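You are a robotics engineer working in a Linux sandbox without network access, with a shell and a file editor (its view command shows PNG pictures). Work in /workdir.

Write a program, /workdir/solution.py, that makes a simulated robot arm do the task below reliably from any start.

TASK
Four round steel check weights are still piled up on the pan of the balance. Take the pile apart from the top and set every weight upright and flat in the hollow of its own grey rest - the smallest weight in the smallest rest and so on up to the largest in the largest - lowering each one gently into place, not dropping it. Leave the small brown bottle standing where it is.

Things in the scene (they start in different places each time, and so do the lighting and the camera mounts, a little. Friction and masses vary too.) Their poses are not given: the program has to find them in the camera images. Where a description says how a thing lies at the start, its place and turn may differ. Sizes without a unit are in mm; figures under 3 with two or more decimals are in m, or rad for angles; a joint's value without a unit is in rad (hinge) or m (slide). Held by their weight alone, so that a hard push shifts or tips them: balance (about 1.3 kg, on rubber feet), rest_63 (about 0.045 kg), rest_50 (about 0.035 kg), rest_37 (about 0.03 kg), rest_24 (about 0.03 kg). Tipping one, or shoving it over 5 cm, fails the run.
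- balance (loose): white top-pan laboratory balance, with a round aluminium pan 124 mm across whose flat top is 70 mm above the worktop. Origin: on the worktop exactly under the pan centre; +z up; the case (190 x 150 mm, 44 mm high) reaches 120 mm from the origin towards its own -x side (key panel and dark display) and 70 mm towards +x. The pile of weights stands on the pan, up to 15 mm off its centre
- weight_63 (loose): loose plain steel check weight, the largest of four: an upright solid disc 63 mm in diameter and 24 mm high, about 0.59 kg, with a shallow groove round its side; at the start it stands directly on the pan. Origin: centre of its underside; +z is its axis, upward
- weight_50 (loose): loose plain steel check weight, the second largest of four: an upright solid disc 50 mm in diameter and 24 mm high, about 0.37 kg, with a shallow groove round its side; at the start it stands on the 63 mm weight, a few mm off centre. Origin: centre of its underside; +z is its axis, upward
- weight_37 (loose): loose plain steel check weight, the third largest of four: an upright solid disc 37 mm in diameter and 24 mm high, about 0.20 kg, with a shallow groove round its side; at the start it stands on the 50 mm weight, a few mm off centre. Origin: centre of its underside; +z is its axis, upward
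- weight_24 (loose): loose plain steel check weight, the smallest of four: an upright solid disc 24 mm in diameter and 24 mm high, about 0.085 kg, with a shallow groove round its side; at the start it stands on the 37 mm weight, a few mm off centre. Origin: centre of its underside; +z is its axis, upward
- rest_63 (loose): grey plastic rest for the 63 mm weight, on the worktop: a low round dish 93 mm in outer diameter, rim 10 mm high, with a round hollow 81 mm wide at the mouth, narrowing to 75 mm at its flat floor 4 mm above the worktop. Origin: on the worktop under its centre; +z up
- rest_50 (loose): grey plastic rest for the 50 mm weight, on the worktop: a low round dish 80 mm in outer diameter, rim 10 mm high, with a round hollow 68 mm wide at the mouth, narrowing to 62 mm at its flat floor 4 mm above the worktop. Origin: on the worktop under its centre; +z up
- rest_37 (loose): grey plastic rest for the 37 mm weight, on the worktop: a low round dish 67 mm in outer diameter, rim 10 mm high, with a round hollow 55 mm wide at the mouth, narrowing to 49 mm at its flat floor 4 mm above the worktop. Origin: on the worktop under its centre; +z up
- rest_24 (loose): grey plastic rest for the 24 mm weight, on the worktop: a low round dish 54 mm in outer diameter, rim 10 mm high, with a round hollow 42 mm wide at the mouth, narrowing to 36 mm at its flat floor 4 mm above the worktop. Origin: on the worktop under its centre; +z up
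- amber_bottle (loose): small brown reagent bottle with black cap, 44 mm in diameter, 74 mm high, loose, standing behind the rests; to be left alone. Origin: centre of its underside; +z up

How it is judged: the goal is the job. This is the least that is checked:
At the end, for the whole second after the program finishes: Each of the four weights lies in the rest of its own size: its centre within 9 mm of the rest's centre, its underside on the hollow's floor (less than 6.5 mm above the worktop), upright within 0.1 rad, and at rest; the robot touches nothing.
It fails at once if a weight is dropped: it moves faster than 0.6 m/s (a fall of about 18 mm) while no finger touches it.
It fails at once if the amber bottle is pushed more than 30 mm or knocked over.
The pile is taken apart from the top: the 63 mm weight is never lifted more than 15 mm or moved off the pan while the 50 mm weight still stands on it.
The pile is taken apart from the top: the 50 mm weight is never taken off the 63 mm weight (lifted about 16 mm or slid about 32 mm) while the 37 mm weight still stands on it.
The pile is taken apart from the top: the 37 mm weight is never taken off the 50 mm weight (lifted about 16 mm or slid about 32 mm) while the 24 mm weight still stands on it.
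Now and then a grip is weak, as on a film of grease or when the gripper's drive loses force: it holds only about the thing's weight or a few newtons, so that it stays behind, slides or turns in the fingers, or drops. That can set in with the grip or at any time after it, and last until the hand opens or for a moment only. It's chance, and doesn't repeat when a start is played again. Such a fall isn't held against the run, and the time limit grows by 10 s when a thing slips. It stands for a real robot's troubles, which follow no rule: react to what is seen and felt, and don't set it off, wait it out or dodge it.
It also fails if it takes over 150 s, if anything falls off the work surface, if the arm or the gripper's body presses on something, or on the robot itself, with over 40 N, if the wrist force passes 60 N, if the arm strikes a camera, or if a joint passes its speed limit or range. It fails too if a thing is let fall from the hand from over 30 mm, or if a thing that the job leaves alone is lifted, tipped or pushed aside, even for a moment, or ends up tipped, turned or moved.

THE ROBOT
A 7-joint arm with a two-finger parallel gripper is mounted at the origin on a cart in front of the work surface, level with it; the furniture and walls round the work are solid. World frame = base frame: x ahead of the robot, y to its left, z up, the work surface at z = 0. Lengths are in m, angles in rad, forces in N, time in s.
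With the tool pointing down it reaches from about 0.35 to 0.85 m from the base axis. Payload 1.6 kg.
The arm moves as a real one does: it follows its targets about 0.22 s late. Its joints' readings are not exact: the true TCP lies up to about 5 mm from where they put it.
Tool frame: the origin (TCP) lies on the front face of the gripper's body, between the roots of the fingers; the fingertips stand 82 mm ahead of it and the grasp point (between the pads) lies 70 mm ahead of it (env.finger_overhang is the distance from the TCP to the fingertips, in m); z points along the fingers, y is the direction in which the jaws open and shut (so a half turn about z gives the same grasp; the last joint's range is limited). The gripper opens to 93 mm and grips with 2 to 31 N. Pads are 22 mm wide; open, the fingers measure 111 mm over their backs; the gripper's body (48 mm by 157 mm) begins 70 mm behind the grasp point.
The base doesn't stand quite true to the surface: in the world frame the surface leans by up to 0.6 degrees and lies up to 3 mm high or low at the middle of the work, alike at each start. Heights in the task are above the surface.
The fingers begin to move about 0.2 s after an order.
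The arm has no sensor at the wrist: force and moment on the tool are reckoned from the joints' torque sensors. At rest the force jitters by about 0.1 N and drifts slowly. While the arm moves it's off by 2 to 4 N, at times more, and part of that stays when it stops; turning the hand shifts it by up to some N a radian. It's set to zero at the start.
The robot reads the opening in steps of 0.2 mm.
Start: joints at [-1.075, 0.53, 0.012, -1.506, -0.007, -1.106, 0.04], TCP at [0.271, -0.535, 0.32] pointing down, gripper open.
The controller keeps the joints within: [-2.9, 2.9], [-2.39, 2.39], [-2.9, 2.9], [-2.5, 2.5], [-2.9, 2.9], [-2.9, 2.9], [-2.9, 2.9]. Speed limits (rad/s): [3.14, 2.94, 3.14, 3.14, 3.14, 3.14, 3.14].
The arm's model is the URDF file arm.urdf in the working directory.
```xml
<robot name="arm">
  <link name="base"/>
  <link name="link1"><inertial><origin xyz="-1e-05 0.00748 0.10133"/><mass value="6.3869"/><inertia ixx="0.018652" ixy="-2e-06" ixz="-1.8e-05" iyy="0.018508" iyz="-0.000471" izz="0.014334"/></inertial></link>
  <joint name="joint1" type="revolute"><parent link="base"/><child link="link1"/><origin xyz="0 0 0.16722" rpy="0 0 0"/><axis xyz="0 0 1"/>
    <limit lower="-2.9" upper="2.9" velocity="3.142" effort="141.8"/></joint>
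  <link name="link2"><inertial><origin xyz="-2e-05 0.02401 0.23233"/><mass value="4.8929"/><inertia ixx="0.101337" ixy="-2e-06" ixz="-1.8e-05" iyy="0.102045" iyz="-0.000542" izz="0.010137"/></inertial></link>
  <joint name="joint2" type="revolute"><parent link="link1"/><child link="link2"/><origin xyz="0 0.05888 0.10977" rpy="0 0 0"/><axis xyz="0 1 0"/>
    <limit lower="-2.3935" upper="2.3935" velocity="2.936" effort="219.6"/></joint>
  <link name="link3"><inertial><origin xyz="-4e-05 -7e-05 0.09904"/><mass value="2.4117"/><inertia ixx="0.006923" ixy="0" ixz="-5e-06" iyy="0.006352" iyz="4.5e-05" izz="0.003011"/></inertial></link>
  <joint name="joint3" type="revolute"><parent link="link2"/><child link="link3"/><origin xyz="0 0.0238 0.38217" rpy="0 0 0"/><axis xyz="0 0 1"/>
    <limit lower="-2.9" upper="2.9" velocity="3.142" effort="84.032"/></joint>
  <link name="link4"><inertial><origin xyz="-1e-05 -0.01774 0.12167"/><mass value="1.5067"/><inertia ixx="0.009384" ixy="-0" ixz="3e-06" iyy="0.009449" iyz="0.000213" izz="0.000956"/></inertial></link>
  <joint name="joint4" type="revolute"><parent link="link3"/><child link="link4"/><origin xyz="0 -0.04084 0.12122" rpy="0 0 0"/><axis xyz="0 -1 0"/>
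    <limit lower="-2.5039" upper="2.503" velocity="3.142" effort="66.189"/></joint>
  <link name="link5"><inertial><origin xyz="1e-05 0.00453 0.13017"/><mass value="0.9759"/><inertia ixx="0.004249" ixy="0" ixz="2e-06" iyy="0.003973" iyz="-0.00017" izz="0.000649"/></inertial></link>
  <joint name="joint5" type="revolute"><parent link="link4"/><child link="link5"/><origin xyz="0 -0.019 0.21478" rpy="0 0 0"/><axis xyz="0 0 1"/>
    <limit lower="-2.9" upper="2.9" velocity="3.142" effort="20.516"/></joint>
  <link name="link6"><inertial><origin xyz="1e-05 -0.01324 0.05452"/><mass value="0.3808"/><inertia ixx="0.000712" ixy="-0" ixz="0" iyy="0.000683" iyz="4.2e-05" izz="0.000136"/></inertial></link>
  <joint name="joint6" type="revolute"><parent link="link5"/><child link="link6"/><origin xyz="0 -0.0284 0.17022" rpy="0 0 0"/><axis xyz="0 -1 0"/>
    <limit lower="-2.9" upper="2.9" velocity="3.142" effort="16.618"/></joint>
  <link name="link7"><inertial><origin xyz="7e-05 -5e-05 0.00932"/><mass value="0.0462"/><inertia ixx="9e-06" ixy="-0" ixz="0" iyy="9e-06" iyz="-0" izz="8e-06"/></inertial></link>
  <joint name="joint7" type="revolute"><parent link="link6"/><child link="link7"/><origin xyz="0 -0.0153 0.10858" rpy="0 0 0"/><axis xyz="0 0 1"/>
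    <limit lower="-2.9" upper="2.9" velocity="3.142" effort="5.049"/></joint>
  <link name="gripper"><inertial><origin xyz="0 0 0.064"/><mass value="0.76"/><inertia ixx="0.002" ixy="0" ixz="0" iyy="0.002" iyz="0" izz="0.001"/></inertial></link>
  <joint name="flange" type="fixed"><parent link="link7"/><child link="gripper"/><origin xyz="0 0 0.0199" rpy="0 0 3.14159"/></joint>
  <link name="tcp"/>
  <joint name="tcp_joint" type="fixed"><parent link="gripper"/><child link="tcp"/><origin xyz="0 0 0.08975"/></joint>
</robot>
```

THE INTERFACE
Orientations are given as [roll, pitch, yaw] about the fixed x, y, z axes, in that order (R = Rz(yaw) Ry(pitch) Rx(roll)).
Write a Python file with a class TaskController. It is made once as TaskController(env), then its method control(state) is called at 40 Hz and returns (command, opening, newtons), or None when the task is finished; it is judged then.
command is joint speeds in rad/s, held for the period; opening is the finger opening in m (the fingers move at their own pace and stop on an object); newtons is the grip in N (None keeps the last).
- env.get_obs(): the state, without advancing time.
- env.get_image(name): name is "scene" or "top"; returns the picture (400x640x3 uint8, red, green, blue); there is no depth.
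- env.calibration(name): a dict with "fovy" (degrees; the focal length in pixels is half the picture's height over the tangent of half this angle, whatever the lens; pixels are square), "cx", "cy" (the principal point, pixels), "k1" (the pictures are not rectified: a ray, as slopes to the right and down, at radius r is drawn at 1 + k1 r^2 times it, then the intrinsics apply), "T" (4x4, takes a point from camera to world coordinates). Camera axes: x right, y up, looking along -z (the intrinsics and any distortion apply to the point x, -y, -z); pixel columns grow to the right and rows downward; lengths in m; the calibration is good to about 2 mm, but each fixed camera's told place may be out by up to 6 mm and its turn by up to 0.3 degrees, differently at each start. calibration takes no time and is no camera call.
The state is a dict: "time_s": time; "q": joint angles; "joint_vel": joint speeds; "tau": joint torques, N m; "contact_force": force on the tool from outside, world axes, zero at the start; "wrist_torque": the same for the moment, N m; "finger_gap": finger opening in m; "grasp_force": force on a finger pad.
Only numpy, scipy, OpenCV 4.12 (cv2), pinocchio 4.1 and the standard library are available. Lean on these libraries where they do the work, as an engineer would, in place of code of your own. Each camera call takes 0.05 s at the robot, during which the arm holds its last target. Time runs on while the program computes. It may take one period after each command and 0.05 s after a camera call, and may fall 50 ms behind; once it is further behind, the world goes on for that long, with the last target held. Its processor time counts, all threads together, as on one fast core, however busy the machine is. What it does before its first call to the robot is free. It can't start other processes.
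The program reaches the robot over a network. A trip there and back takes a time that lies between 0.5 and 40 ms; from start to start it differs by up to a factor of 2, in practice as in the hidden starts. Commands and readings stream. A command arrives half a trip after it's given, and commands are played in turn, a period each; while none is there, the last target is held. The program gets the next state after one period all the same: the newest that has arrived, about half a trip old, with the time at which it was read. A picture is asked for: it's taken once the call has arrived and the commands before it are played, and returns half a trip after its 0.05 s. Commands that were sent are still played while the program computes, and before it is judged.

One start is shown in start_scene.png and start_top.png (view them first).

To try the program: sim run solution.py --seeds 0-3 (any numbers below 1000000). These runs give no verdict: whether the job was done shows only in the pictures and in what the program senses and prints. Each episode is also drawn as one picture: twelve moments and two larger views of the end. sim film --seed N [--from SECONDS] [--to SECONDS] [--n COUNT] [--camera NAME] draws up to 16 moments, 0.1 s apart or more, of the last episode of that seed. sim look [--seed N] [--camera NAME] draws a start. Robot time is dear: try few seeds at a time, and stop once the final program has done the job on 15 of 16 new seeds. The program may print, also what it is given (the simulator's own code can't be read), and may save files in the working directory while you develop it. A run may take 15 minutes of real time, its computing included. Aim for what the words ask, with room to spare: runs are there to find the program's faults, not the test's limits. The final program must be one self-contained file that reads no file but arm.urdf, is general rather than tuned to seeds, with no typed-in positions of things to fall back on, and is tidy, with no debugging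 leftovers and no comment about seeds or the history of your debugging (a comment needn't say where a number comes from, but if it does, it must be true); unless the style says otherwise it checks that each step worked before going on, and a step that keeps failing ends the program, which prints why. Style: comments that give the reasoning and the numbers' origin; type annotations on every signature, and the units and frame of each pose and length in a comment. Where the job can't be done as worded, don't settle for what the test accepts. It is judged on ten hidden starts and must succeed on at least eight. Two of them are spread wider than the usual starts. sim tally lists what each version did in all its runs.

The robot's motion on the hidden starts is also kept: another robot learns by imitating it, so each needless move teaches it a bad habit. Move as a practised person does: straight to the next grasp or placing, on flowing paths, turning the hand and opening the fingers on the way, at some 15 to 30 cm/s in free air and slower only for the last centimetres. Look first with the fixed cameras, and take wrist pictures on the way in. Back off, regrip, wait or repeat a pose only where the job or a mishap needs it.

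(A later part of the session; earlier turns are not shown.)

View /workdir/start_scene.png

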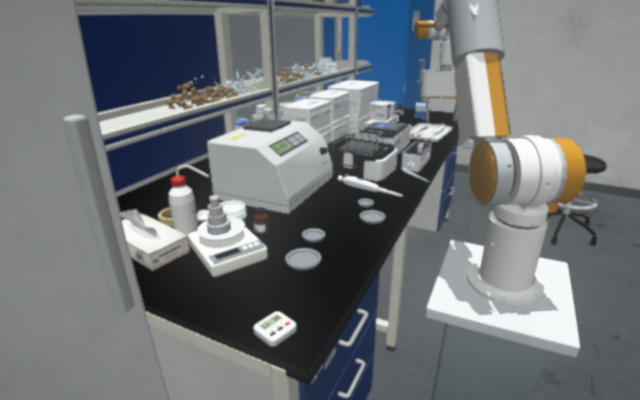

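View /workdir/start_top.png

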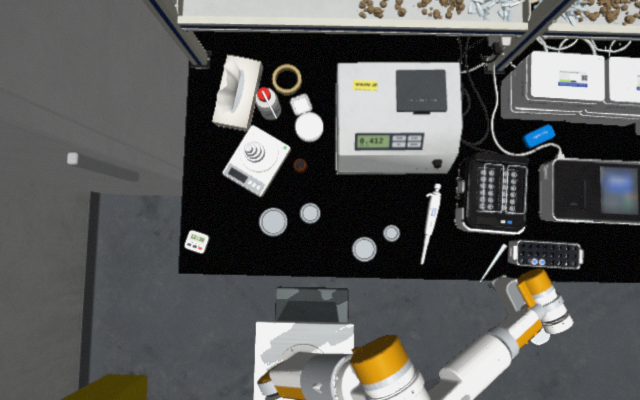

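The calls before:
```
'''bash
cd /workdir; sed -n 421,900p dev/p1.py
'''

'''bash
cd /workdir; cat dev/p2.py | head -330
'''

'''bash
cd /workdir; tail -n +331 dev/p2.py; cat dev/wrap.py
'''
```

```text
        """The case's edges are rounded: from above its top ends sharply, from the side its foot."""
        pose = upright(self.survey.point("balance", CASE_FOOT), self.balance_yaw)
        crease, foot = (1, None) if view == "top" else (None, 1)
        return prism_outline(self.survey.cameras[view], CASE_SECTION, pose, CASE_HEIGHT - CASE_FOOT,
                             crease, foot, rest=1)

    def rest_outline(self, view: str, i: int) -> Outline:
        return prism_outline(self.survey.cameras[view], REST_SECTIONS[i],
                             upright(self.survey.point(REST_NAMES[i])), REST_RIM, 1, 1, 1)

    def weight_outline(self, view: str, i: int, base: Array) -> Outline:
        """An upright weight with its underside at `base` (m, world). Light comes from above,
        so its top is brighter than its side, and so is the metal it stands on in the pile."""
        # Lower down only the top is matched, and alone it is seen about 1 mm low.
        foot, height = (-1, WEIGHT_HEIGHT) if base[2] > CASE_HEIGHT else (None, WEIGHT_HEIGHT - 0.001)
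        return prism_outline(self.survey.cameras[view], WEIGHT_SECTIONS[i], upright(base), height,
                             crease=1, foot=foot)

    def find_balance(self, top: Picture) -> None:
        """A white rectangle of the case's size on the black worktop, darker at the key panel."""
        cell = 0.006
        view = self.survey.cameras["top"].plan_view(top.grey, CASE_HEIGHT, cell)
        view = cv2.copyMakeBorder(view, *[27] * 4, cv2.BORDER_REPLICATE)
        offsets, best = cell * grid(27, 1), (0.0, 0.0, np.zeros(2))
        for yaw in np.radians(np.arange(-180, 180, 8)):
            x, y = np.moveaxis(offsets @ upright(UP, yaw).rotation[:2, :2], -1, 0)
            outside = np.maximum(abs(x - CASE_SHIFT) - CASE_HALF[0], abs(y) - CASE_HALF[1])
            case, border = outside < 0, (outside > 0.004) & (outside < 0.022)
            white = case * np.where(x < -0.075, 0.5, 1.0)
            template = (white / white.sum() - border / border.sum()).astype(np.float32)
            scores = cv2.matchTemplate(view, template, cv2.TM_CCORR)
            if scores.max() > best[0]:
                cells = np.array(np.unravel_index(scores.argmax(), scores.shape))
                best = (scores.max(), yaw, SEARCH_LOW + cell * cells)
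        self.survey.put("balance", best[2])
        self.balance_yaw = best[1]
        for turn, reach in ((0.04, 3.0), (0.012, 0.7)):
            fits = []
            for yaw in self.balance_yaw + turn * np.arange(-2, 3):
                self.balance_yaw = yaw
                fits.append((*match(top, self.case_outline("top"), reach), yaw))
            shift, score, self.balance_yaw = max(fits, key=lambda fit: fit[1])
            self.survey.put("balance", self.survey.point("balance")[:2])
            self.survey.see_thing("top", "balance", CASE_HEIGHT, shift, pixel_noise(0.7))
        self.dbg.append(round(score,1))
        if score < 2.0:
            raise TaskError("the balance was not found")

    def find_rests(self, top: Picture) -> None:
        """Try the best few discs of each rest's size, and keep the one most like a rest."""
        cell = 0.003
        view = self.survey.cameras["top"].plan_view(top.grey, REST_RIM, cell)
        black, white = np.percentile(view, [50, 99])
        for i, (name, radius) in enumerate(zip(REST_NAMES, REST_RADIUS)):
            distance = cell * np.linalg.norm(grid((radius + 0.009) / cell, 1), axis=-1)
            template = np.clip((radius - distance) / cell + 0.5, 0, 1).astype(np.float32)
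            scores = cv2.matchTemplate(view, template, cv2.TM_CCOEFF_NORMED)
            peaks = np.argwhere((scores == maximum_filter(scores, 9)) & (scores > 0.5))
            fits = []
            for peak in sorted(peaks, key=lambda p: -scores[tuple(p)])[:6]:
                xy = SEARCH_LOW + cell * (peak + len(template) // 2)
                self.survey.put(name, xy)
                shift = match(top, self.rest_outline("top", i), 1.4)[0]
                floor, slope, rim, outside = self.rim_shades(top, i, shift[None]).reshape(4, -1)
                # The right size steps from grey to black nearly all round. Unlike the white
                # dishes in the clutter, a rest is grey, with a slope 4 to 20 % darker.
                step = np.percentile((rim - outside) / np.maximum(floor - black, 20), 25)
                hollow = np.median(((floor + rim) / 2 - slope) / np.maximum(floor, 20))
                fits.append((min(step, 0.8) + 5 * min(hollow, 0.06) - (floor.mean() > 0.92 * white),
                             xy, shift))
            self.dbg.append([round(float(x),2) for x in sorted([f[0] for f in fits])[::-1][:2]])
            score, xy, shift = max(fits, key=lambda fit: fit[0], default=(0.0, None, None))
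            if score < 0.5:
                raise TaskError(f"{name} was not found")
            self.survey.put(name, xy)
            self.survey.see_thing("top", name, REST_RIM, shift, pixel_noise(0.15))

    def rim_shades(self, top: Picture, i: int, shifts: Array) -> Array:
        """Grey levels round the floor, the slope, the rim and the outside of rest i: a row for
        each shift (pixels)."""
        rings = np.vstack([(1 + step / REST_RADIUS[i]) * REST_SECTIONS[i]
                           for step in (-0.013, -0.0075, -0.0035, 0.004)])
        points = self.survey.point(REST_NAMES[i], REST_RIM) + np.insert(rings, 2, 0, 1)
        at = shifts[:, None] + self.survey.cameras["top"].project(points)
        return cv2.remap(top.grey, at.astype(np.float32), None, cv2.INTER_CUBIC)

    def find_bottle(self, top: Picture) -> None:
        """The bottle's shoulder is the one dark red-brown ring; it is needed only for steering."""
        red, green, blue = cv2.split(top.rgb.astype(np.float32))
        brown = np.clip((red - np.maximum(green, blue)) / 15, 0, 1) * (red < 170)
        cell = 0.004
        view = self.survey.cameras["top"].plan_view(brown, 0.05, cell)
        distance = cell * np.linalg.norm(grid(8, 1), axis=-1)
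        ring = (distance > 0.012) & (distance < BOTTLE_RADIUS)
        around = distance > BOTTLE_RADIUS + 0.006
        scores = cv2.filter2D(view, -1, ring / ring.sum() - around / around.sum())
        self.dbg.append(round(float(scores.max()),2))
        if scores.max() > 0.3:
            self.bottle = SEARCH_LOW + cell * np.array(np.unravel_index(scores.argmax(), scores.shape))

    def find_walls(self, top: Picture) -> None:
        """Take every other white thing over 7 cm across as too tall to pass over.

        Seen from above, a thing covers its own footprint, so its patch is a safe bound."""
        cell = 0.003
        view = self.survey.cameras["top"].plan_view(top.grey, 0.0, cell)
        xy = SEARCH_LOW + cell * np.moveaxis(np.indices(view.shape), 0, -1)
        # Glare can make the worktop as bright as a shaded thing, so it is told by its edges:
        # it is the largest area that none crosses.
        edges = cv2.dilate(cv2.Canny(cv2.GaussianBlur(view, (0, 0), 1.0).astype(np.uint8), 20, 30), None)
        areas = cv2.connectedComponents(cv2.bitwise_not(edges), connectivity=4)[1]
        covered = areas != 1 + np.bincount(areas.ravel())[1:].argmax()
        covered &= self.balance_parts()[0].distance(xy) > 0.03
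        for rest in self.rests():
            covered &= rest.distance(xy) > 0.006
        bulky = cv2.morphologyEx(covered.astype(np.uint8), cv2.MORPH_OPEN, np.ones((23, 23), np.uint8),
                                 borderType=cv2.BORDER_CONSTANT, borderValue=0)
        count, labels = cv2.connectedComponents(bulky)
        for patch in (labels == label for label in range(1, count)):
            if np.percentile(view[patch], 90) > 140:  # the floor beside the bench is darker
                centre, size, angle = cv2.minAreaRect(xy[patch].astype(np.float32))
                self.walls.append(Obstacle(np.append(centre, np.inf), 0.0, np.array(size) / 2,
                                           np.radians(angle)))

    def tie_cameras(self, picture: Picture) -> None:
        """Match the balance and the rests, known from above, in the scene camera."""
        survey = self.survey

        def solids() -> tuple[Outline, Outline, Outline]:
            """The case, the pan and a cylinder that holds the pile wherever it stands."""
            camera = survey.cameras["scene"]
            pan = upright(survey.point("balance", PAN_HEIGHT - 0.003))
            pile = upright(survey.point("balance", PAN_HEIGHT))
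            return (self.case_outline("scene"),
                    prism_outline(camera, PAN_SECTION, pan, 0.003, foot=None),
                    prism_outline(camera, disc(0.042), pile, 4 * WEIGHT_HEIGHT))

        # All together first: the cameras may disagree by 8 pixels, more than single things allow.
        case, pan, pile = solids()
        rests = [self.rest_outline("scene", i).behind([case, pan, pile]) for i in range(4)]
        balance = Outline.join([case.behind([pan, pile]), pan.behind([pile])])
        common = match(picture, Outline.join([balance, *rests]), 9.0)[0]
        survey.see_thing("scene", "balance", CASE_HEIGHT, common, pixel_noise(1.5))
        case, pan, pile = solids()
        balance = Outline.join([case.behind([pan, pile]), pan.behind([pile])])
        survey.see_thing("scene", "balance", CASE_HEIGHT, match(picture, balance, 2.1)[0],
                         pixel_noise(0.3))
        for i in range(4):
            whole = self.rest_outline("scene", i)
            if len(whole.behind([case, pan, pile]).pixels) == len(whole.pixels):
                survey.see_thing("scene", REST_NAMES[i], REST_RIM, match(picture, whole, 2.1)[0],
                                 pixel_noise(0.25))

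    def weight_scores(self, pictures: dict[str, Picture], bases: dict[int, Array], i: int,
                      offsets: Array) -> Array:
        """Edge score over all pictures for weight i moved by world x, y `offsets` (m).

        `bases` holds the undersides (m, world) of the weights in its pile."""
        total = np.zeros(offsets.shape[:-1])
        for view, picture in pictures.items():
            upper = [self.weight_outline(view, j, bases[j]) for j in bases if j < i]
            outline = self.weight_outline(view, i, bases[i]).behind(upper)
            slope = self.survey.cameras[view].jacobian(bases[i])[:, :2]
            total += edge_scores(picture, outline, offsets @ slope.T)
        return total

    def find_pile(self, pictures: dict[str, Picture]) -> None:
        """Find the pile as a whole on the pan, then each weight on the one below it."""
        survey = self.survey
        bases = {i: survey.point("balance", PILE_LEVEL[i]) for i in range(4)}
        offsets = grid(0.024, 0.002)
        # Each weight may be some mm off the one below, hence the widened maxima.
        total = sum(maximum_filter(self.weight_scores(pictures, bases, i, offsets), size)
                    for i, size in enumerate((5, 5, 3, 1)))
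        for base in bases.values():
            base[:2] += offsets.reshape(-1, 2)[total.argmax()]
        for reach, step in ((0.006, 0.001), (0.0016, 0.0004)):
            offsets = grid(reach, step)
            for i in (3, 2, 1, 0):
                scores = self.weight_scores(pictures, bases, i, offsets)
                for j in range(i + 1) if step == 0.001 else (i,):
                    bases[j][:2] += offsets.reshape(-1, 2)[scores.argmax()]
        outlines = {view: [self.weight_outline(view, i, bases[i]) for i in range(4)]
                    for view in pictures}
        for i in range(4):
            survey.put(WEIGHT_NAMES[i], bases[i][:2])
        # The small disagreement that is left between the views ties the cameras at the pile.
        seen = {(view, i): survey.cameras[view].project(bases[i])
                + match(pictures[view], outlines[view][i].behind(outlines[view][:i]), 0.0)[0]
                for view in pictures for i in range(4)}
        for (view, i), pixel in seen.items():
            expected = survey.cameras[view].project(survey.point(WEIGHT_NAMES[i], PILE_LEVEL[i]))
            survey.see_thing(view, WEIGHT_NAMES[i], PILE_LEVEL[i], pixel - expected, pixel_noise(0.35))

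    def hand_outline(self, view: str, hand: pin.SE3, gap: float) -> tuple[Outline, Array]:
        """The part of the hand that a camera sees, and a world point (m) in that part."""
        camera = self.survey.cameras[view]
        back = hand * upright(-(FINGER_LENGTH + BODY_BACK) * UP)
        body = prism_outline(camera, BODY_SECTION, back, BODY_BACK - BODY_FRONT, 0, 0, 0)
        if view == "top":
            # The wrist hides all but the end on the tool's +y side.
            middle, point = back.translation, back.act(np.array([0, BODY_HALF[1], 0]))
            axis = camera.project(point) - camera.project(middle)
            return body.select((body.pixels - camera.project(middle)) @ axis > 0.6 * axis @ axis), point
        fingers: list[Outline] = []
        roots = [hand * upright([0, side * (gap / 2 + FINGER_HALF[1]), -FINGER_LENGTH]) for side in (1, -1)]
        for root in sorted(roots, key=lambda r: np.linalg.norm(r.translation - camera.origin)):
            finger = prism_outline(camera, FINGER_SECTION, root, FINGER_LENGTH, None, 0, 0)
            fingers.append(finger.behind([body], 4.0).behind(fingers))  # 4 pixels: the racks
        return Outline.join([body, *fingers]), hand.act(-FINGER_LENGTH * UP)

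    def see_hand(self, view: str, picture: Picture, q: Array, speed: Array, gap: float) -> bool:
        """Match the hand at joint readings q (rad) and speeds (rad/s) with the fingers `gap` apart."""
        survey = self.survey
        outline, point = self.hand_outline(view, survey.hand(q), gap)
        shift, score = match(picture, outline, survey.hand_doubt(view, q, point))
        # The moment of exposure is known to about 10 ms.
        smear = 0.01 * survey.cameras[view].jacobian(point) @ survey.arm.jacobian(q)[:3] @ speed
        # From above only the strong edge against the black worktop can be told from shadows.
        return score > (5.0 if view == "top" else 1.8) and survey.see_hand(
            view, q, point, shift, pixel_noise(0.4) + np.outer(smear, smear))

    def put_weight(self, i: int, xy: Array, level: float, axis: float | None = None) -> None:
        """Note that weight i is at world x, y (m) on a support of height `level` (m)."""
        self.survey.put(WEIGHT_NAMES[i], xy)
        self.level[i], self.axis[i] = level, axis

    def in_rest(self, i: int) -> bool:
        """Whether weight i was last found upright within the 6 mm of play on its rest's floor."""
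        offset = self.survey.point(WEIGHT_NAMES[i]) - self.survey.point(REST_NAMES[i])
        return (self.level[i] == REST_FLOOR and self.axis[i] is None
                and bool(np.linalg.norm(offset) < 0.0055))

    # --- after a mishap
    def glimpse(self, picture: Picture, i: int, base: Array) -> Array | None:
        """Look with the scene camera alone for weight i upright near `base` (m, world).

        Returns the world x, y (m) of the weight, if it stands at that z within 12 mm."""
        outline = self.weight_outline("scene", i, base)
        offsets = grid(0.014, 0.0007).reshape(-1, 2)
        slope = self.survey.cameras["scene"].jacobian(base)[:, :2]
        scores = edge_scores(picture, outline, offsets @ slope.T) / outline.length()
        offset = offsets[scores.argmax()]
        self.dbg = (scores.max(), offset * 1000)
        return base[:2] + offset if scores.max() > 1.8 and np.linalg.norm(offset) < 0.012 else None

    def follow_rests(self, top: Picture) -> None:
        """A falling weight may have shoved a rest: find each rim again by its first look."""
        shifts = grid(16, 0.7).reshape(-1, 2)  # pixels; 5 cm
        for i, name in enumerate(REST_NAMES):
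            unlike = np.minimum(abs(self.rim_shades(top, i, shifts) - self.rims[i]), 40).mean(1)
            shift = shifts[unlike.argmin()]
            if np.linalg.norm(shift) > 0.5:
                filled = self.in_rest(i)
                self.survey.put(name, self.survey.point(name)[:2])
                self.survey.see_thing("top", name, REST_RIM, shift, pixel_noise(0.3))
                if filled:
                    self.put_weight(i, self.survey.point(name)[:2], REST_FLOOR)

    def support_heights(self, i: int, xy: Array) -> Array:
        """Height (m) of what would carry weight i at each world x, y (m); NaN where it can't be."""
        radius = WEIGHT_RADIUS[i]
        heights = np.zeros(len(xy))
        for rest in self.rests():
            heights[rest.distance(xy) < radius - 0.003] = REST_FLOOR  # in it, or leaning on its rim
        solids = list(zip(self.balance_parts(), (CASE_HEIGHT, PAN_HEIGHT)))
        solids += zip(self.weights(i), [self.level[j] + WEIGHT_HEIGHT for j in range(4) if j != i])
        for solid, height in sorted(solids, key=lambda pair: pair[1]):
            distance = solid.distance(xy)
            heights[distance < min(radius, WEIGHT_HEIGHT / 2) - 0.004] = np.nan
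            if height >= CASE_HEIGHT:  # it does not stay on a smaller weight in a rest
                heights[distance < 0] = height
        return heights

    def stray_scores(self, pictures: dict[str, Picture], i: int, xy: Array, level: float,
                     axis: float | None) -> Array:
        """How well both pictures show weight i at each of some nearby world x, y (m).

        It is upright, or lies with its axis at the world yaw `axis` (rad)."""
        base = self.survey.above(xy.mean(0), level)
        pose = upright(base)
        if axis is not None:
            pose = (upright(base + WEIGHT_RADIUS[i] * UP, axis)
                    * pin.SE3(pin.rpy.rpyToMatrix(0.0, np.pi / 2, 0.0), np.array([-WEIGHT_HEIGHT / 2, 0, 0])))
        scores = []
        for view in ("top", "scene"):
            camera = self.survey.cameras[view]
            outline = prism_outline(camera, WEIGHT_SECTIONS[i], pose, WEIGHT_HEIGHT,
                                    crease=1 if axis is None else 0)
            whole = outline.length()
            if view == "scene" and level < CASE_HEIGHT:
                balance = self.survey.point("balance")
                if np.linalg.norm(base - camera.origin) > np.linalg.norm(balance - camera.origin):
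                    outline = outline.behind(self.balance_outlines(i))
            if outline.length() < 0.35 * whole:  # hidden: the side view scores about half as much
                scores.append(0.5 * scores[0])
                continue
            shifts = (xy - base[:2]) @ camera.jacobian(base)[:, :2].T
            scores.append(edge_scores(pictures[view], outline, shifts) / outline.length())
        # The geometric mean asks both views to agree, which flat things such as rests do not.
        return np.sqrt(np.maximum(scores, 0).prod(0))

    def balance_outlines(self, i: int) -> list[Outline]:
        """The case, the pan and the weights under weight i, as the scene camera sees them."""
        pan = upright(self.survey.point("balance", PAN_HEIGHT - 0.003))
        pile = [self.weight_outline("scene", j, self.survey.point(WEIGHT_NAMES[j], self.level[j]))
                for j in range(i + 1, 4)]
        return [self.case_outline("scene"),
                prism_outline(self.survey.cameras["scene"], PAN_SECTION, pan, 0.003, foot=None), *pile]

    def find_stray(self, pictures: dict[str, Picture], i: int) -> None:
        """Find weight i anywhere, in pictures taken with the arm where it was for the first look."""
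        survey = self.survey
        self.follow_rests(pictures["top"])
        cell = 0.003
        change = cv2.GaussianBlur(abs(pictures["top"].grey - self.first["top"].grey), (0, 0), 1.0)
        change = cv2.dilate(change, np.ones((5, 5)))
        xy = SEARCH_LOW + cell * np.argwhere(np.ones(((SEARCH_HIGH - SEARCH_LOW) / cell).astype(int)))
        levels = self.support_heights(i, xy)
        xy, levels = xy[~np.isnan(levels)], levels[~np.isnan(levels)]
        pixels = survey.cameras["top"].project(np.c_[xy, levels + WEIGHT_HEIGHT]).round().astype(int)
        pixels = np.clip(pixels, 0, np.array(change.shape[::-1]) - 1)
        # It is where the picture has changed, or still on the pile. Its outline is much the same
        # all over a 3 cm tile of one level.
        keep = (change[pixels[:, 1], pixels[:, 0]] > 12) | (levels > PILE_LEVEL[i] - 0.001)
        xy, levels = xy[keep], levels[keep]
        tiles = np.unique(np.c_[np.floor(xy / 0.03), levels], axis=0, return_inverse=True)[1]
        places = []
        for tile in (tiles == number for number in np.unique(tiles)):
            places.append((xy[tile], float(levels[tile][0])))

        def best(xy: Array, level: float, axis: float | None) -> tuple[float, Array, float, float | None]:
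            scores = self.stray_scores(pictures, i, xy, level, axis)
            if axis is not None and level >= CASE_HEIGHT:
                scores *= 0.8  # it would mostly roll off the balance, whose own edges mimic it
            return float(scores.max()), xy[scores.argmax()], level, axis

        # Only the two weights about as high as wide stay on their sides.
        axes = [None, *np.radians(np.arange(-90, 90, 15))] if i < 2 else [None]
        rough = sorted((best(*place, axis) for place in places for axis in axes[:1] + axes[1::3]),
                       key=lambda fit: -fit[0])
        offsets = grid(0.004, 0.0007).reshape(-1, 2)
        fits = [best(fit[1] + offsets, fit[2], axis) for fit in rough[:4] for axis in axes]
        score, found, level, axis = max(fits, key=lambda fit: fit[0], default=(0.0, None, 0.0, None))
        self.dbg = (len(places), round(score,2), axis, [round(max([f[0] for f in fits if (f[3] is None) == k],default=0),2) for k in (True,False)], round(max([f[0] for f in rough if np.linalg.norm(f[1]-found)>.02],default=0),2))
        if score < 1.5:
            raise TaskError(f"{WEIGHT_NAMES[i]} was lost and can't be seen")
        if axis is not None:
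            _, found, _, axis = max((best(found + offsets / 2, level, axis + turn)
                                     for turn in np.radians(np.arange(-9, 10, 3))), key=lambda fit: fit[0])
        self.put_weight(i, found, level, axis)
        # What is left of the pile may have been nudged too.
        bases = {j: survey.point(WEIGHT_NAMES[j], self.level[j]) for j in range(i, 4)
                 if self.level[j] >= PAN_HEIGHT}
        offsets = grid(0.005, 0.0005).reshape(-1, 2)
        for j in range(i + 1, 4):
            bases[j][:2] += offsets[self.weight_scores(pictures, bases, j, offsets).argmax()]
            self.put_weight(j, bases[j][:2], self.level[j])
```

```text


# ------------------------------------------------------------------ paths
RATE = 40  # control periods per second
LEVEL_SPEED, RISE_SPEED, TOP_SPEED = 0.26, 0.16, 0.32  # m/s
TURN_SPEED = 1.2  # rad/s
GRIP_LEVEL = 0.010  # fingertips over a weight's underside (m): clear of the 6 mm rim of a rest


def stroke(ticks: int, ramp: int = 18) -> Array:
    """Share of a move done after each period; speeding up and braking take up to `ramp` periods."""
    ramp = max(1, min(ramp, (ticks + 1) // 2))
    speed = np.convolve(np.ones(ticks - ramp + 1), np.hanning(ramp + 2)[1:-1])
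    return np.cumsum(speed) / speed.sum()


def stroke_ticks(distance: float, speed: float) -> int:
    """Periods for a stroke that peaks at `speed`; short ones need less time to get going."""
    cruise = abs(distance) / speed * RATE
    return int(np.ceil(max(cruise + 18, 2 * np.sqrt(18 * cruise)) if cruise > 18
                       else max(8, 2 * np.sqrt(18 * cruise))))


def extend(values: Array, before: int, length: int) -> Array:
    """`values` delayed by `before` periods and held at both ends to fill `length` periods."""
    return values[np.clip(np.arange(length) - before, 0, len(values) - 1)]


def resample(path: Array, at: Array) -> Array:
    """The poses of a path at fractional periods."""
    return np.stack([np.interp(at, np.arange(len(path)), part) for part in path.T], -1)


def clearance_of(obstacle: Obstacle, xy: Array, yaw: Array, places: Array, radius: float) -> Array:
    """Level distance (m) from an obstacle to discs of `radius` (m) at `places` (m) along the
    closing axis of a hand at world x, y (m) and yaw (rad)."""
    axis = np.stack([-np.sin(yaw), np.cos(yaw)], -1)
    return obstacle.distance(xy + places[:, None, None] * axis).min(0) - radius


def body_clearance(obstacle: Obstacle, xy: Array, yaw: Array) -> Array:
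    """The same for the gripper's body."""
    places = np.linspace(-1, 1, 9) * (BODY_HALF[1] - BODY_HALF[0])
    return clearance_of(obstacle, xy, yaw, places, BODY_HALF[0])


def level_path(start: Array, goal: Array, walls: Sequence[Obstacle]) -> tuple[Array, Array]:
    """Hand poses along a straight line, bowed towards the robot if the body would near a wall.

    Also returns the share of the way done at each pose."""
    share = stroke(max(stroke_ticks(np.linalg.norm((goal - start)[:2]), LEVEL_SPEED),
                       stroke_ticks(abs(goal - start)[3:].max(), TURN_SPEED)))
    choices = []
    for bow in np.arange(0, 0.1, 0.01):
        path = start + share[:, None] * (goal - start)
        path[:, 0] -= bow * 4 * share * (1 - share)
        rooms = [body_clearance(wall, path[:, :2], path[:, 3]) for wall in walls]
        # Wanted: 2 cm, or as much as there is at the ends.
        lack = max((min(0.02, room[0], room[-1]) - room.min() for room in rooms), default=0.0)
        choices.append((max(lack, 0.002), path))
    return min(choices, key=lambda choice: choice[0])[1], share


def cruising_heights(floor: Array) -> Array:
    """A smooth z (m) for each period that stays over `floor`, with one summit and no dips."""
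    floor = np.minimum(np.maximum.accumulate(floor), np.maximum.accumulate(floor[::-1])[::-1])
    ticks = np.arange(len(floor))
    floor = (floor - RISE_SPEED / RATE * abs(ticks[:, None] - ticks)).max(1)
    floor = maximum_filter(floor, 11, mode="nearest")
    floor[:8], floor[-8:] = floor[:8].max(), floor[-8:].max()  # begin and end level
    window = np.hanning(17)
    return convolve1d(floor, window / window.sum(), mode="nearest")


def taut(share: Array, floor: Array) -> Array:
    """The z (m) of a string pulled tight over `floor`, against the share of the way."""
    points = np.vstack([np.c_[share, floor], [share[0], -10.0], [share[-1], -10.0]])
    corners = np.sort(ConvexHull(points).vertices)[:-2]
    return np.interp(share, share[corners], floor[corners])


def climb(rise: float, allowed: Array, hop_ticks: int) -> tuple[int, Array]:
    """Rise by `rise` (m) to the cruising height; the first 25 mm take `hop_ticks` periods.

    `allowed` says how far (m) under it the hand may still be in each period of the level move.
    Returns the periods by which the rise must lead that move, and the rise left in each period.
    """
    hop = min(0.025, rise)
    rest, delay = stroke(stroke_ticks(rise - hop, RISE_SPEED)), max(0, hop_ticks - 12)
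    length = max(hop_ticks, delay + len(rest))
    left = (rise - hop * extend(stroke(hop_ticks, 10), 0, length)
            - (rise - hop) * extend(np.r_[0, rest], delay - 1, length))
    lead = next(lead for lead in range(length + 1)
                if (extend(left, -lead, len(allowed)) <= allowed + 0.001).all())
    return lead, left


def plan_path(start: Array, goal: Array, obstacles: Sequence[Obstacle], walls: Sequence[Obstacle],
              radius: float, clearance: float, landing: int, low: bool = False) -> Array:
    """An arc from one hand pose to another: a pose (world x, y, z, yaw, tilt) for each period.

    The fingers with their load are a disc of `radius` (m) that stays `clearance` (m) over the
    obstacles, except in a steep funnel at either end. The last 25 mm take `landing` periods.
    A `low` path comes down as soon as there is room, as one carries a thing that must not fall.
    """
    level, share = level_path(start, goal, walls)
    floor = np.full(len(level), min(start[2], goal[2]))
    for obstacle in obstacles:
        under_hand = obstacle.distance(level[:, :2]) < radius + 0.015
        under_body = body_clearance(obstacle, level[:, :2], level[:, 3]) < 0.012
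        floor = np.maximum(floor, np.where(under_hand, obstacle.top[2] + clearance, -1))
        floor = np.maximum(floor, np.where(under_body, obstacle.top[2] + 0.015 - FINGER_LENGTH, -1))
    cruise = np.r_[max(floor[0], start[2]), floor[1:-1], max(floor[-1], goal[2])]
    cruise = cruising_heights(cruise if low else taut(share, cruise))
    span = np.linalg.norm((goal - start)[:2])
    for end, away in ((start, share * span), (goal, (1 - share) * span)):
        funnel = end[2] + 6 * np.maximum(away - 0.001, 0)
        floor = np.where(away < 0.012, np.minimum(floor, funnel), floor)
    allowed = np.maximum(cruise - floor, 0)
    lead, up = climb(cruise[0] - start[2], allowed, 18)
    trail, down = climb(cruise[-1] - goal[2], allowed[::-1], landing)
    length = max(lead + len(level) + trail, len(up), len(down))
    level[:, 2] = cruise
    path = extend(level, lead, length)
    path[:, 2] -= extend(up, 0, length) + extend(down, 0, length)[::-1]
    path[:, 2] = np.maximum(path[:, 2], min(start[2], goal[2]))
    path = np.vstack([start, path, goal])
    # Where level and upright strokes add up to more than the top speed, take longer.
    haste = max(1.0, np.linalg.norm(np.diff(path[:, :3], axis=0), axis=1).max() * RATE / TOP_SPEED)
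    return resample(path, np.linspace(0, len(path) - 1, round(haste * len(path)))[1:])


# ------------------------------------------------------------------ the job
Steps = Generator[None, None, Any]  # yields once for each control period
EXPOSURE_AGE = 0.06  # s from a picture's exposure to the state that comes with it (measured)
# N. The pads' friction was measured at about 1.2: this holds six times the largest weight, yet
# a weight pressed on its rest slides in the fingers well before the wrist's limit of 60 N.
GRIP_FORCE = (10.0, 10.0, 12.0, 15.0)
ATTEMPTS = 6  # grips for each weight
# A lying weight tilted by more than 45 degrees falls on its end; at 62 the gripper's body is
# still 30 mm over the worktop.
STAND_TILT = np.radians(62)
SIDE_GRIP = 0.005  # fingertips under the middle of a lying weight (m)


def tool_pose(pose: Array) -> pin.SE3:
    """World pose of the fingertips at x, y, z (m), yaw and tilt about the closing axis (rad)."""
    return pin.SE3(pin.rpy.rpyToMatrix(np.pi, pose[4], pose[3]), pose[:3].copy())


class TaskController:
    """Runs the job as a generator that edits `path`, from which each period takes one pose."""

    def __init__(self, env: Any) -> None:
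        self.env, self.arm = env, Arm()
        self.survey = Survey(self.arm, {view: env.calibration(view) for view in ("top", "scene")})
        self.scene = Scene(self.survey)
        self.state = env.get_obs()
        self.q = np.array(self.state["q"], float)  # joint targets (rad)
        start = self.arm.pose(self.q)
        # Hand poses are world x, y, z (m), yaw, tilt (rad) of the fingertips by the joint readings.
        self.pose = np.r_[start.translation, pin.rpy.matrixToRpy(start.rotation)[2], 0.0]
        self.lookout = self.pose.copy()  # from here the arm hides nothing from the cameras
        self.path = np.empty((0, 5))
        self.opening, self.force = MAX_OPENING, GRIP_FORCE[0]
        self.width = 0.0  # of the weight between the fingers (m)
        self.lift: deque[float] = deque(maxlen=16)  # latest upward forces on the tool (N)
        self.hand_seen = False  # by both cameras
        self.job = self.run()

    def control(self, state: dict[str, Any]) -> tuple[Array, float, float] | None:
        self.state = state
        self.lift.append(state["contact_force"][2])
        try:
            next(self.job)
        except StopIteration:
            return None
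        except TaskError as error:
            print(f"Stopped: {error}")
            return None
        if len(self.path):
            self.pose, self.path = self.path[0], self.path[1:]
        speed = (self.arm.solve(tool_pose(self.pose), self.q) - self.q) * RATE
        speed /= max(1.0, np.abs(speed).max() / 2.0)  # the joints' limits are about 3 rad/s
        self.q = self.q + speed / RATE
        return speed, self.opening, self.force

    # --- moving and feeling
    def commanded(self, point: Array, yaw: float, tilt: float = 0.0) -> Array:
        """The hand pose that truly brings the fingertips to a world point (m)."""
        pose = np.r_[point, yaw, tilt]
        q = self.arm.solve(tool_pose(pose), self.q, 8)
        pose[:3] -= self.survey.hand(q).translation - self.arm.pose(q).translation
        return pose

    def tips(self) -> Array:
        """Where the fingertips truly are now (m, world)."""
        return self.survey.hand(self.state["q"]).translation

    def steer(self, goal: Array, ticks: int = 14) -> None:
        """Blend a change of goal into the path under way."""
        path = np.vstack([self.pose, self.path])
        path = extend(path, -1, max(len(self.path), ticks))
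        self.path = path + extend(stroke(ticks), 0, len(path))[:, None] * (goal - path[-1])

    def brake(self) -> None:
        """Slow down to a stop along the path under way, within 0.25 s."""
        self.path = resample(np.vstack([self.pose, self.path]), np.cumsum(np.linspace(0.9, 0.0, 10)))

    def recoil(self) -> None:
        """Brake, and turn a descent round at once: shut fingers must not land on a lost weight."""
        self.brake()
        z = self.arm.pose(self.state["q"]).translation[2]
        if self.pose[2] < z - 0.001:
            self.path[:, 2] = self.pose[2] + extend(stroke(3), 0, len(self.path)) * (z + 0.015 - self.pose[2])

    def halt(self) -> None:
        """Call the target back to the present height: it runs 0.22 s ahead of the arm."""
        self.path = self.path[:0]
        self.pose = self.pose.copy()
        self.pose[2] = self.arm.pose(self.state["q"]).translation[2]

    def push(self) -> float:
        """Sudden upward force on the tool (N); the reading's slow errors of some N cancel."""
        return self.lift[-1] - float(np.median(self.lift))

    def wait(self, seconds: float) -> Steps:
        for _ in range(round(seconds * RATE)):
            yield

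    def finish_path(self, settle: float = 0.0) -> Steps:
        while len(self.path):
            yield
        yield from self.wait(settle)

    def room(self, point: Array, i: int, yaws: Array, width: float) -> Array:
        """Room (m; 22 mm is enough) round the hand at each yaw (rad), as it takes weight i by a
        `width` (m) with the fingertips at `point` (m, world)."""
        fingers = np.array([-1, 1]) * (width / 2 + 0.008)
        room = np.full(len(yaws), 0.022)
        for obstacle in self.scene.obstacles(i) + self.scene.walls:
            if obstacle.top[2] > point[2] + FINGER_LENGTH - 0.015:
                room = np.minimum(room, body_clearance(obstacle, point[:2], yaws))
        for obstacle in self.scene.things(i) + self.scene.rests() + self.scene.walls:
            if obstacle.top[2] > point[2] - 0.002:  # the fingers need only half as much
                room = np.minimum(room, 2 * clearance_of(obstacle, point[:2], yaws, fingers, 0.012))
        return room

    def free_yaw(self, point: Array, i: int, preferred: float) -> float:
        """The yaw (rad) nearest `preferred` that leaves room, fingertips at `point` (m, world)."""
        yaws = np.array(sorted(np.radians(np.arange(-90, 91, 5)), key=lambda yaw: abs(yaw - preferred)))
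        return float(yaws[self.room(point, i, yaws, 2 * WEIGHT_RADIUS[i]).argmax()])

    # --- looking
    def picture(self, view: str) -> Picture:
        picture = Picture(self.env.get_image(view))
        self.state = self.env.get_obs()
        return picture

    def look_at_hand(self, view: str) -> bool:
        if view == "top" and self.pose[3] < -0.9:  # the forearm hides the end that is matched
            return False
        picture, state = self.picture(view), self.state
        q = state["q"] - EXPOSURE_AGE * state["joint_vel"]
        return self.scene.see_hand(view, picture, q, state["joint_vel"], state["finger_gap"])

    # --- the steps
    def run(self) -> Steps:
        self.scene.first_look({view: self.picture(view) for view in ("top", "scene")})
        for i in range(4):
            yield from self.move_weight(i)
        yield from self.rise_clear()

    def move_weight(self, i: int) -> Steps:
        """Bring weight i to its rest, finding it again after each mishap."""
        for _ in range(ATTEMPTS):
            if self.scene.axis[i] is None:
                point = self.survey.point(WEIGHT_NAMES[i], self.scene.level[i] + GRIP_LEVEL)
                seat = self.survey.point(REST_NAMES[i], REST_FLOOR + GRIP_LEVEL)
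                yaw = self.free_yaw(point, i, self.free_yaw(seat, i, 0.0))
                if (yield from self.fetch(i, GRIP_LEVEL, yaw, 2 * WEIGHT_RADIUS[i])):
                    yield from self.deliver(i)
                else:
                    yield from self.search(i)
            else:
                yield from self.stand_up(i)
                yield from self.search(i)
            if self.scene.in_rest(i):
                return
        raise TaskError(f"{WEIGHT_NAMES[i]} was not in its rest after {ATTEMPTS} attempts")

    def fetch(self, i: int, depth: float, yaw: float, width: float) -> Steps:
        """Grip weight i by a `width` (m) at a world yaw (rad), the fingertips `depth` (m) over
        what it stands on. Returns whether it is in the fingers."""
        # Until the cameras have seen the hand its height is in doubt, so aim 8 mm high.
        looks = [] if self.hand_seen else ["top", "scene"]
        seen: list[bool] = []

        def goal() -> Array:
            height = self.scene.level[i] + depth + (0.008 if looks else 0.0)
            return self.commanded(self.survey.point(WEIGHT_NAMES[i], height), yaw)

        start, end, opening = self.pose, goal(), width + 0.02
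        if np.linalg.norm((end - start)[:4]) < 0.008:  # the fingers are round it already
            self.steer(end, 6)
        else:
            self.path = plan_path(start, end, self.scene.obstacles(), self.scene.walls,
                                  opening / 2 + 0.01, 0.025 if looks else 0.012, 26 if looks else 20)
        while len(self.path):
            if np.linalg.norm((self.pose - start)[:3]) > 0.015:  # clear of the last weight
                self.opening = opening
            # From above while it is over the black worktop, from the side as it slows down.
            if looks and (np.linalg.norm((end - self.pose)[:2]) < 0.16 if looks[0] == "top"
                          else len(self.path) < 8):
                seen.append(self.look_at_hand(looks.pop(0)))
                self.steer(goal())
            if self.push() > 8.0:  # a finger has landed on something
                self.recoil()
                yield from self.finish_path()
                return False
            yield
        self.hand_seen = self.hand_seen or sum(seen) == 2
        yield from self.wait(0.15)  # with the fingers' own 0.2 s, this lets the arm arrive
        self.opening, self.force, self.width = 0.0, GRIP_FORCE[i], width
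        yield from self.wait(0.2)
        self.look_at_hand("scene")
        gaps: deque[float] = deque(maxlen=8)
        for _ in range(2 * RATE):
            gaps.append(self.state["finger_gap"])
            if self.state["grasp_force"] > 0.7 * self.force or (len(gaps) == 8 and np.ptp(gaps) < 3e-4):
```

```text
                break
            yield
        return abs(self.state["finger_gap"] - width) < 0.004

    def deliver(self, i: int) -> Steps:
        """Carry weight i to its rest, and leave the scene knowing where it ended up."""
        level, grip, yaw = self.scene.level[i], self.tips(), self.pose[3]
        depth = grip[2] - self.survey.point(WEIGHT_NAMES[i], level)[2]
        seat = self.survey.point(REST_NAMES[i], REST_FLOOR + depth - 0.001)
        self.plan_carry(i, seat, self.free_yaw(seat, i, yaw))
        outcome = yield from self.lower(i, seat, may_abort=True)
        if outcome == "seated":  # the rim would have stopped it 6 mm higher
            yield from self.release(look=i < 3)
            self.scene.put_weight(i, seat[:2], REST_FLOOR)
            return
        if outcome == "weak":  # put it back, to grip it anew
            self.halt()
            self.steer(self.commanded(grip, yaw), 8 + round(abs(self.tips()[2] - grip[2]) / 0.025 * RATE))
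            outcome = yield from self.lower(i, grip)
            if outcome != "lost":
                yield from self.release()
                return
        tips = self.tips()
        yield from self.release()
        yield from self.rise_clear()
        # Most often it has stayed where it stood, or stands in its rest.
        for place, height in ((grip, level), (seat, REST_FLOOR)):
            if np.linalg.norm(tips - place) < 0.04:
                xy = self.scene.glimpse(self.picture("scene"), i, self.survey.above(place[:2], height))
                if xy is not None:
                    self.scene.put_weight(i, xy, height)
                    if place is grip or self.scene.in_rest(i):
                        return
        yield from self.search(i)

    def plan_carry(self, i: int, point: Array, yaw: float) -> None:
        """Set out with weight i for a fingertip `point` (m, world) and a world yaw (rad)."""
        # A weight can slide 14 mm down the pads and still be held; it must clear things then too.
        self.path = plan_path(self.pose, self.commanded(point + 0.001 * UP, yaw),
                              self.scene.obstacles(i), self.scene.walls, WEIGHT_RADIUS[i] + 0.009,
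                              GRIP_LEVEL + 0.022, 34, low=True)

    def holding(self) -> bool:
        """The fingers are told to shut, so they do if the weight has left them."""
        return self.state["finger_gap"] > self.width - 0.003

    def lower(self, i: int, point: Array, may_abort: bool = False) -> Steps:
        """Follow the path and go on down until weight i stands, as it should with the
        fingertips at `point` (m, world).

        Returns "seated" if it stood at that height, "unsure" if at another, "lost" if it left
        the fingers, and, if `may_abort`, "weak" if the grip gave way before the hand had left.
        """
        start = self.pose
        free_lift = None  # upward force (N) before a touch that came too early
        while True:
            offset = self.tips() - point
            if not self.holding():
                self.recoil()
                return "lost"
            if (may_abort and self.state["grasp_force"] < 0.5 * self.force
                    and np.linalg.norm((self.pose - start)[:2]) < 0.005):
                return "weak"
            if free_lift is not None:
                if offset[2] < 0.001 or self.lift[-1] - free_lift > 25.0:
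                    break
            elif len(self.path) < RATE and np.linalg.norm(offset[:2]) < 0.008 and offset[2] < 0.025:
                if self.push() > (4.0 if len(self.path) else 2.5):
                    self.halt()
                    if offset[2] < 0.003:
                        return "seated"
                    # It hangs low or askew, or has met the rim: ease the grip and press on
                    # slowly, so that it slides back up the pads and comes to lie flat.
                    free_lift, self.force = float(np.median(self.lift)), 0.5 * GRIP_FORCE[i]
                elif offset[2] < -0.0035 and not len(self.path):  # the fingertips near the rim
                    break
            if not len(self.path):
                # The arm gives about 1 mm under 10 N and stops 0.2 s late, so creep at 6 mm/s;
                # twice that once the eased grip limits the force.
                self.pose = self.pose - [0, 0, (0.006 if free_lift is None else 0.012) / RATE, 0, 0]
                if self.pose[2] < point[2] - 0.02:
                    break
            yield
        self.halt()
        return "unsure"

    def release(self, look: bool = False) -> Steps:
        """Open the fingers; the 0.2 s they take to start can serve for a look at the hand."""
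        self.opening = self.width + 0.016
        yield from self.wait(0.1)
        if look:
            self.look_at_hand("top")
            self.look_at_hand("scene")
        for _ in range(2 * RATE):
            if self.state["finger_gap"] > self.width + 0.004:
                return
            yield
        raise TaskError("the fingers did not open")

    def rise_clear(self) -> Steps:
        """Rise until the fingertips are 2 cm over the weights, in their rests or nearby."""
        yield from self.finish_path()
        tops = [thing.top[2] for thing in self.scene.weights() if thing.distance(self.pose[:2]) < 0.03]
        goal = self.pose.copy()
        goal[2] = max(goal[2], max([REST_FLOOR + WEIGHT_HEIGHT, *tops]) + 0.02)
        self.steer(goal, stroke_ticks(goal[2] - self.pose[2], RISE_SPEED))
        yield from self.finish_path(0.3)

    def search(self, i: int) -> Steps:
        """Move the arm out of the cameras' way and find weight i, wherever it went."""
        if self.opening == 0.0:
            self.width = min(self.state["finger_gap"], MAX_OPENING - 0.016)
            yield from self.release()
        self.path = plan_path(self.pose, self.lookout, self.scene.obstacles(), self.scene.walls,
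                              0.05, 0.03, 8)
        yield from self.finish_path(0.2)
        self.scene.find_stray({view: self.picture(view) for view in ("top", "scene")}, i)

    def free_spot(self, i: int) -> Array:
        """World x, y (m) on the worktop with room for weight i and a hand leaning towards -y."""
        # Near the robot, where the leaning wrist is within reach and over the open worktop.
        spots = np.array([0.42, -0.02]) + grid(0.12, 0.01).reshape(-1, 2) * [0.3, 1.0]
        room = np.full(len(spots), 0.03)
        for rest in self.scene.rests():
            room = np.minimum(room, rest.distance(spots) - WEIGHT_RADIUS[i] - 0.017)
        for thing in self.scene.things(i) + self.scene.walls:
            room = np.minimum(room, thing.distance(spots) - WEIGHT_RADIUS[i] - 0.017)
            reach = 0.12 if thing.top[2] < CASE_HEIGHT - 0.006 else 0.3  # the hand rises as it leans
            for lean in np.arange(0.0 if thing.top[2] > PAN_HEIGHT + 0.01 else 0.08, reach, 0.02):
                room = np.minimum(room, body_clearance(thing, spots - [0, lean], np.array(np.pi / 2)))
        if room.max() < -0.005:
            raise TaskError(f"there is no room to stand {WEIGHT_NAMES[i]} up")
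        near = np.linalg.norm(spots - self.pose[:2], axis=1)
        return spots[(room - 0.01 * near).argmax()]

    def stand_up(self, i: int) -> Steps:
        """Take a weight that lies on its side, tilt it on a free spot and let it down on its end.

        If the fingers can't get at its sides, it is taken by its ends and only moved there."""
        radius, axis = WEIGHT_RADIUS[i], self.scene.axis[i]
        depth = radius - SIDE_GRIP
        point = self.survey.point(WEIGHT_NAMES[i], self.scene.level[i] + depth)
        yaws = (np.array([axis, axis + np.pi / 2]) + np.pi / 2) % np.pi - np.pi / 2
        by_sides = self.room(point, i, yaws[:1], 2 * radius)[0]
        by_ends = self.room(point, i, yaws[1:], WEIGHT_HEIGHT)[0]
        tilting = by_sides >= min(0.002, by_ends)
        if not (yield from self.fetch(i, depth, *((yaws[0], 2 * radius) if tilting
                                                  else (yaws[1], WEIGHT_HEIGHT)))):
            return
        spot = self.free_spot(i)
        if not tilting:
            point = self.survey.above(spot, depth)
            self.plan_carry(i, point, self.free_yaw(point, i, self.pose[3]))
            yield from self.lower(i, point)
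            yield from self.release()
            self.scene.put_weight(i, spot, 0.0, axis)
            return
        # It most likely toppled forwards, so the end away from the balance goes on top. At a yaw
        # of +90 degrees and a negative tilt, the tool's +x end rises.
        away = (point - self.survey.point("balance"))[:2]
        side = 1.0 if away @ [np.cos(yaws[0]), np.sin(yaws[0])] > 0 else -1.0
        # The lowest point of the tilted weight's rim, from the fingertips.
        drop = (WEIGHT_HEIGHT / 2 * np.sin(STAND_TILT) + (radius - SIDE_GRIP) * np.cos(STAND_TILT))
        point = self.survey.above(spot, drop)
        over = self.commanded(point + 0.04 * UP, side * np.pi / 2)
        tilted = self.commanded(point + 0.02 * UP, side * np.pi / 2, -side * STAND_TILT)
        self.path = plan_path(self.pose, over, self.scene.obstacles(i), self.scene.walls,
                              radius + 0.009, depth + 0.022, 8, low=True)
        self.path = np.vstack([self.path, over + stroke(60)[:, None] * (tilted - over),
                               tilted - stroke(30)[:, None] * [0, 0, 0.018, 0, 0]])
        yield from self.lower(i, point)
        yield from self.release()
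        self.scene.put_weight(i, spot, 0.0)
        yield from self.finish_path()
        self.steer(self.pose + [0, 0, 0.05, 0, 0], 30)
        yield from self.finish_path()
        self.steer(self.pose * [1, 1, 1, 1, 0], 56)
        yield from self.finish_path()

import pickle,time,os
_T=TaskController
class _Env:
    def __init__(s,env,o): s.e=env; s.o=o
    def __getattr__(s,k): return getattr(s.e,k)
    def get_image(s,n):
        before=s.o.state; im=s.e.get_image(n); s.o.shots.append((n,im,before,s.e.get_obs())); return im
class TaskController(_T):
    def __init__(s,env):
        s.shots=[]; s.log=[]; s.real=env; s.strays=[]; s.drop=None; s.done=set()
        super().__init__(_Env(env,s)); np.set_printoptions(precision=1,suppress=True,linewidth=200)
        s.key=TAG+'%05d'%(abs(s.survey.calibrations['top']['T'][0,3])*1e7%1e5); print('key',s.key)
        s.rng=np.random.default_rng(int(s.key[-5:])+SALT)
        fs=s.scene.find_stray; gl=s.scene.glimpse
        def find_stray(P,i):
            pickle.dump((s.survey.calibrations,s.survey.state,s.survey.cov,s.survey.slots,s.scene.balance_yaw,list(s.scene.level),s.scene.bottle,{v:s.scene.first[v].rgb for v in P},{v:P[v].rgb for v in P},i),open(f"data/stray_{s.key}_{i}_{len(s.strays)}.pkl",'wb'))
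            s.strays.append(i); fs(P,i); s.say('stray',i,s.survey.point(WEIGHT_NAMES[i])*1000,s.scene.level[i],getattr(s.scene,'dbg',''))
        def glimpse(*a):
            r=gl(*a); s.say('glimpse',r is not None,getattr(s.scene,'dbg','')); return r
        s.scene.find_stray=find_stray; s.scene.glimpse=glimpse
    def say(s,*a): print(f"{s.state['time_s']:.1f}",*a)
    def fetch(s,i,*a):
        r=yield from super().fetch(i,*a)
        if not r: s.say('fetch failed',i,s.state['finger_gap'])
        return r
    def lower(s,i,point,**k):
        if i in DROP and i not in s.done:
            s.done.add(i); s.drop=[i,s.rng.uniform(*WHEN),0,None]
        r=yield from super().lower(i,point,**k); s.drop=None
        s.say('lower',i,r,(s.tips()-point)*1000,np.degrees(s.pose[3:]))
        return r
    def run(s):
        yield from super().run()
        s.say('done'); s.end=s.state['time_s']
        s.path=plan_path(s.pose,s.lookout,s.scene.obstacles(),s.scene.walls,.05,.03,8)
        yield from s.finish_path(.3)
    def dump(s):
        pickle.dump(dict(cal=s.survey.calibrations,shots=s.shots,log=s.log,state=s.survey.state,slots=s.survey.slots),open(f"data/run_{s.key}.pkl",'wb'))
    def control(s,state):
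        r=super().control(state)
        s.log.append((state,s.pose.copy(),s.opening))
        if r is None:
            for n in('top','scene'): s.env.get_image(n)
            s.dump()
        elif s.drop:
            d=s.drop
            if d[3] is None: d[3]=int(d[1]*len(s.path))
            d[2]+=1
            if d[3]<d[2]<=d[3]+8: r=(r[0],2*WEIGHT_RADIUS[d[0]]+.0008,2.0)
        return r
```

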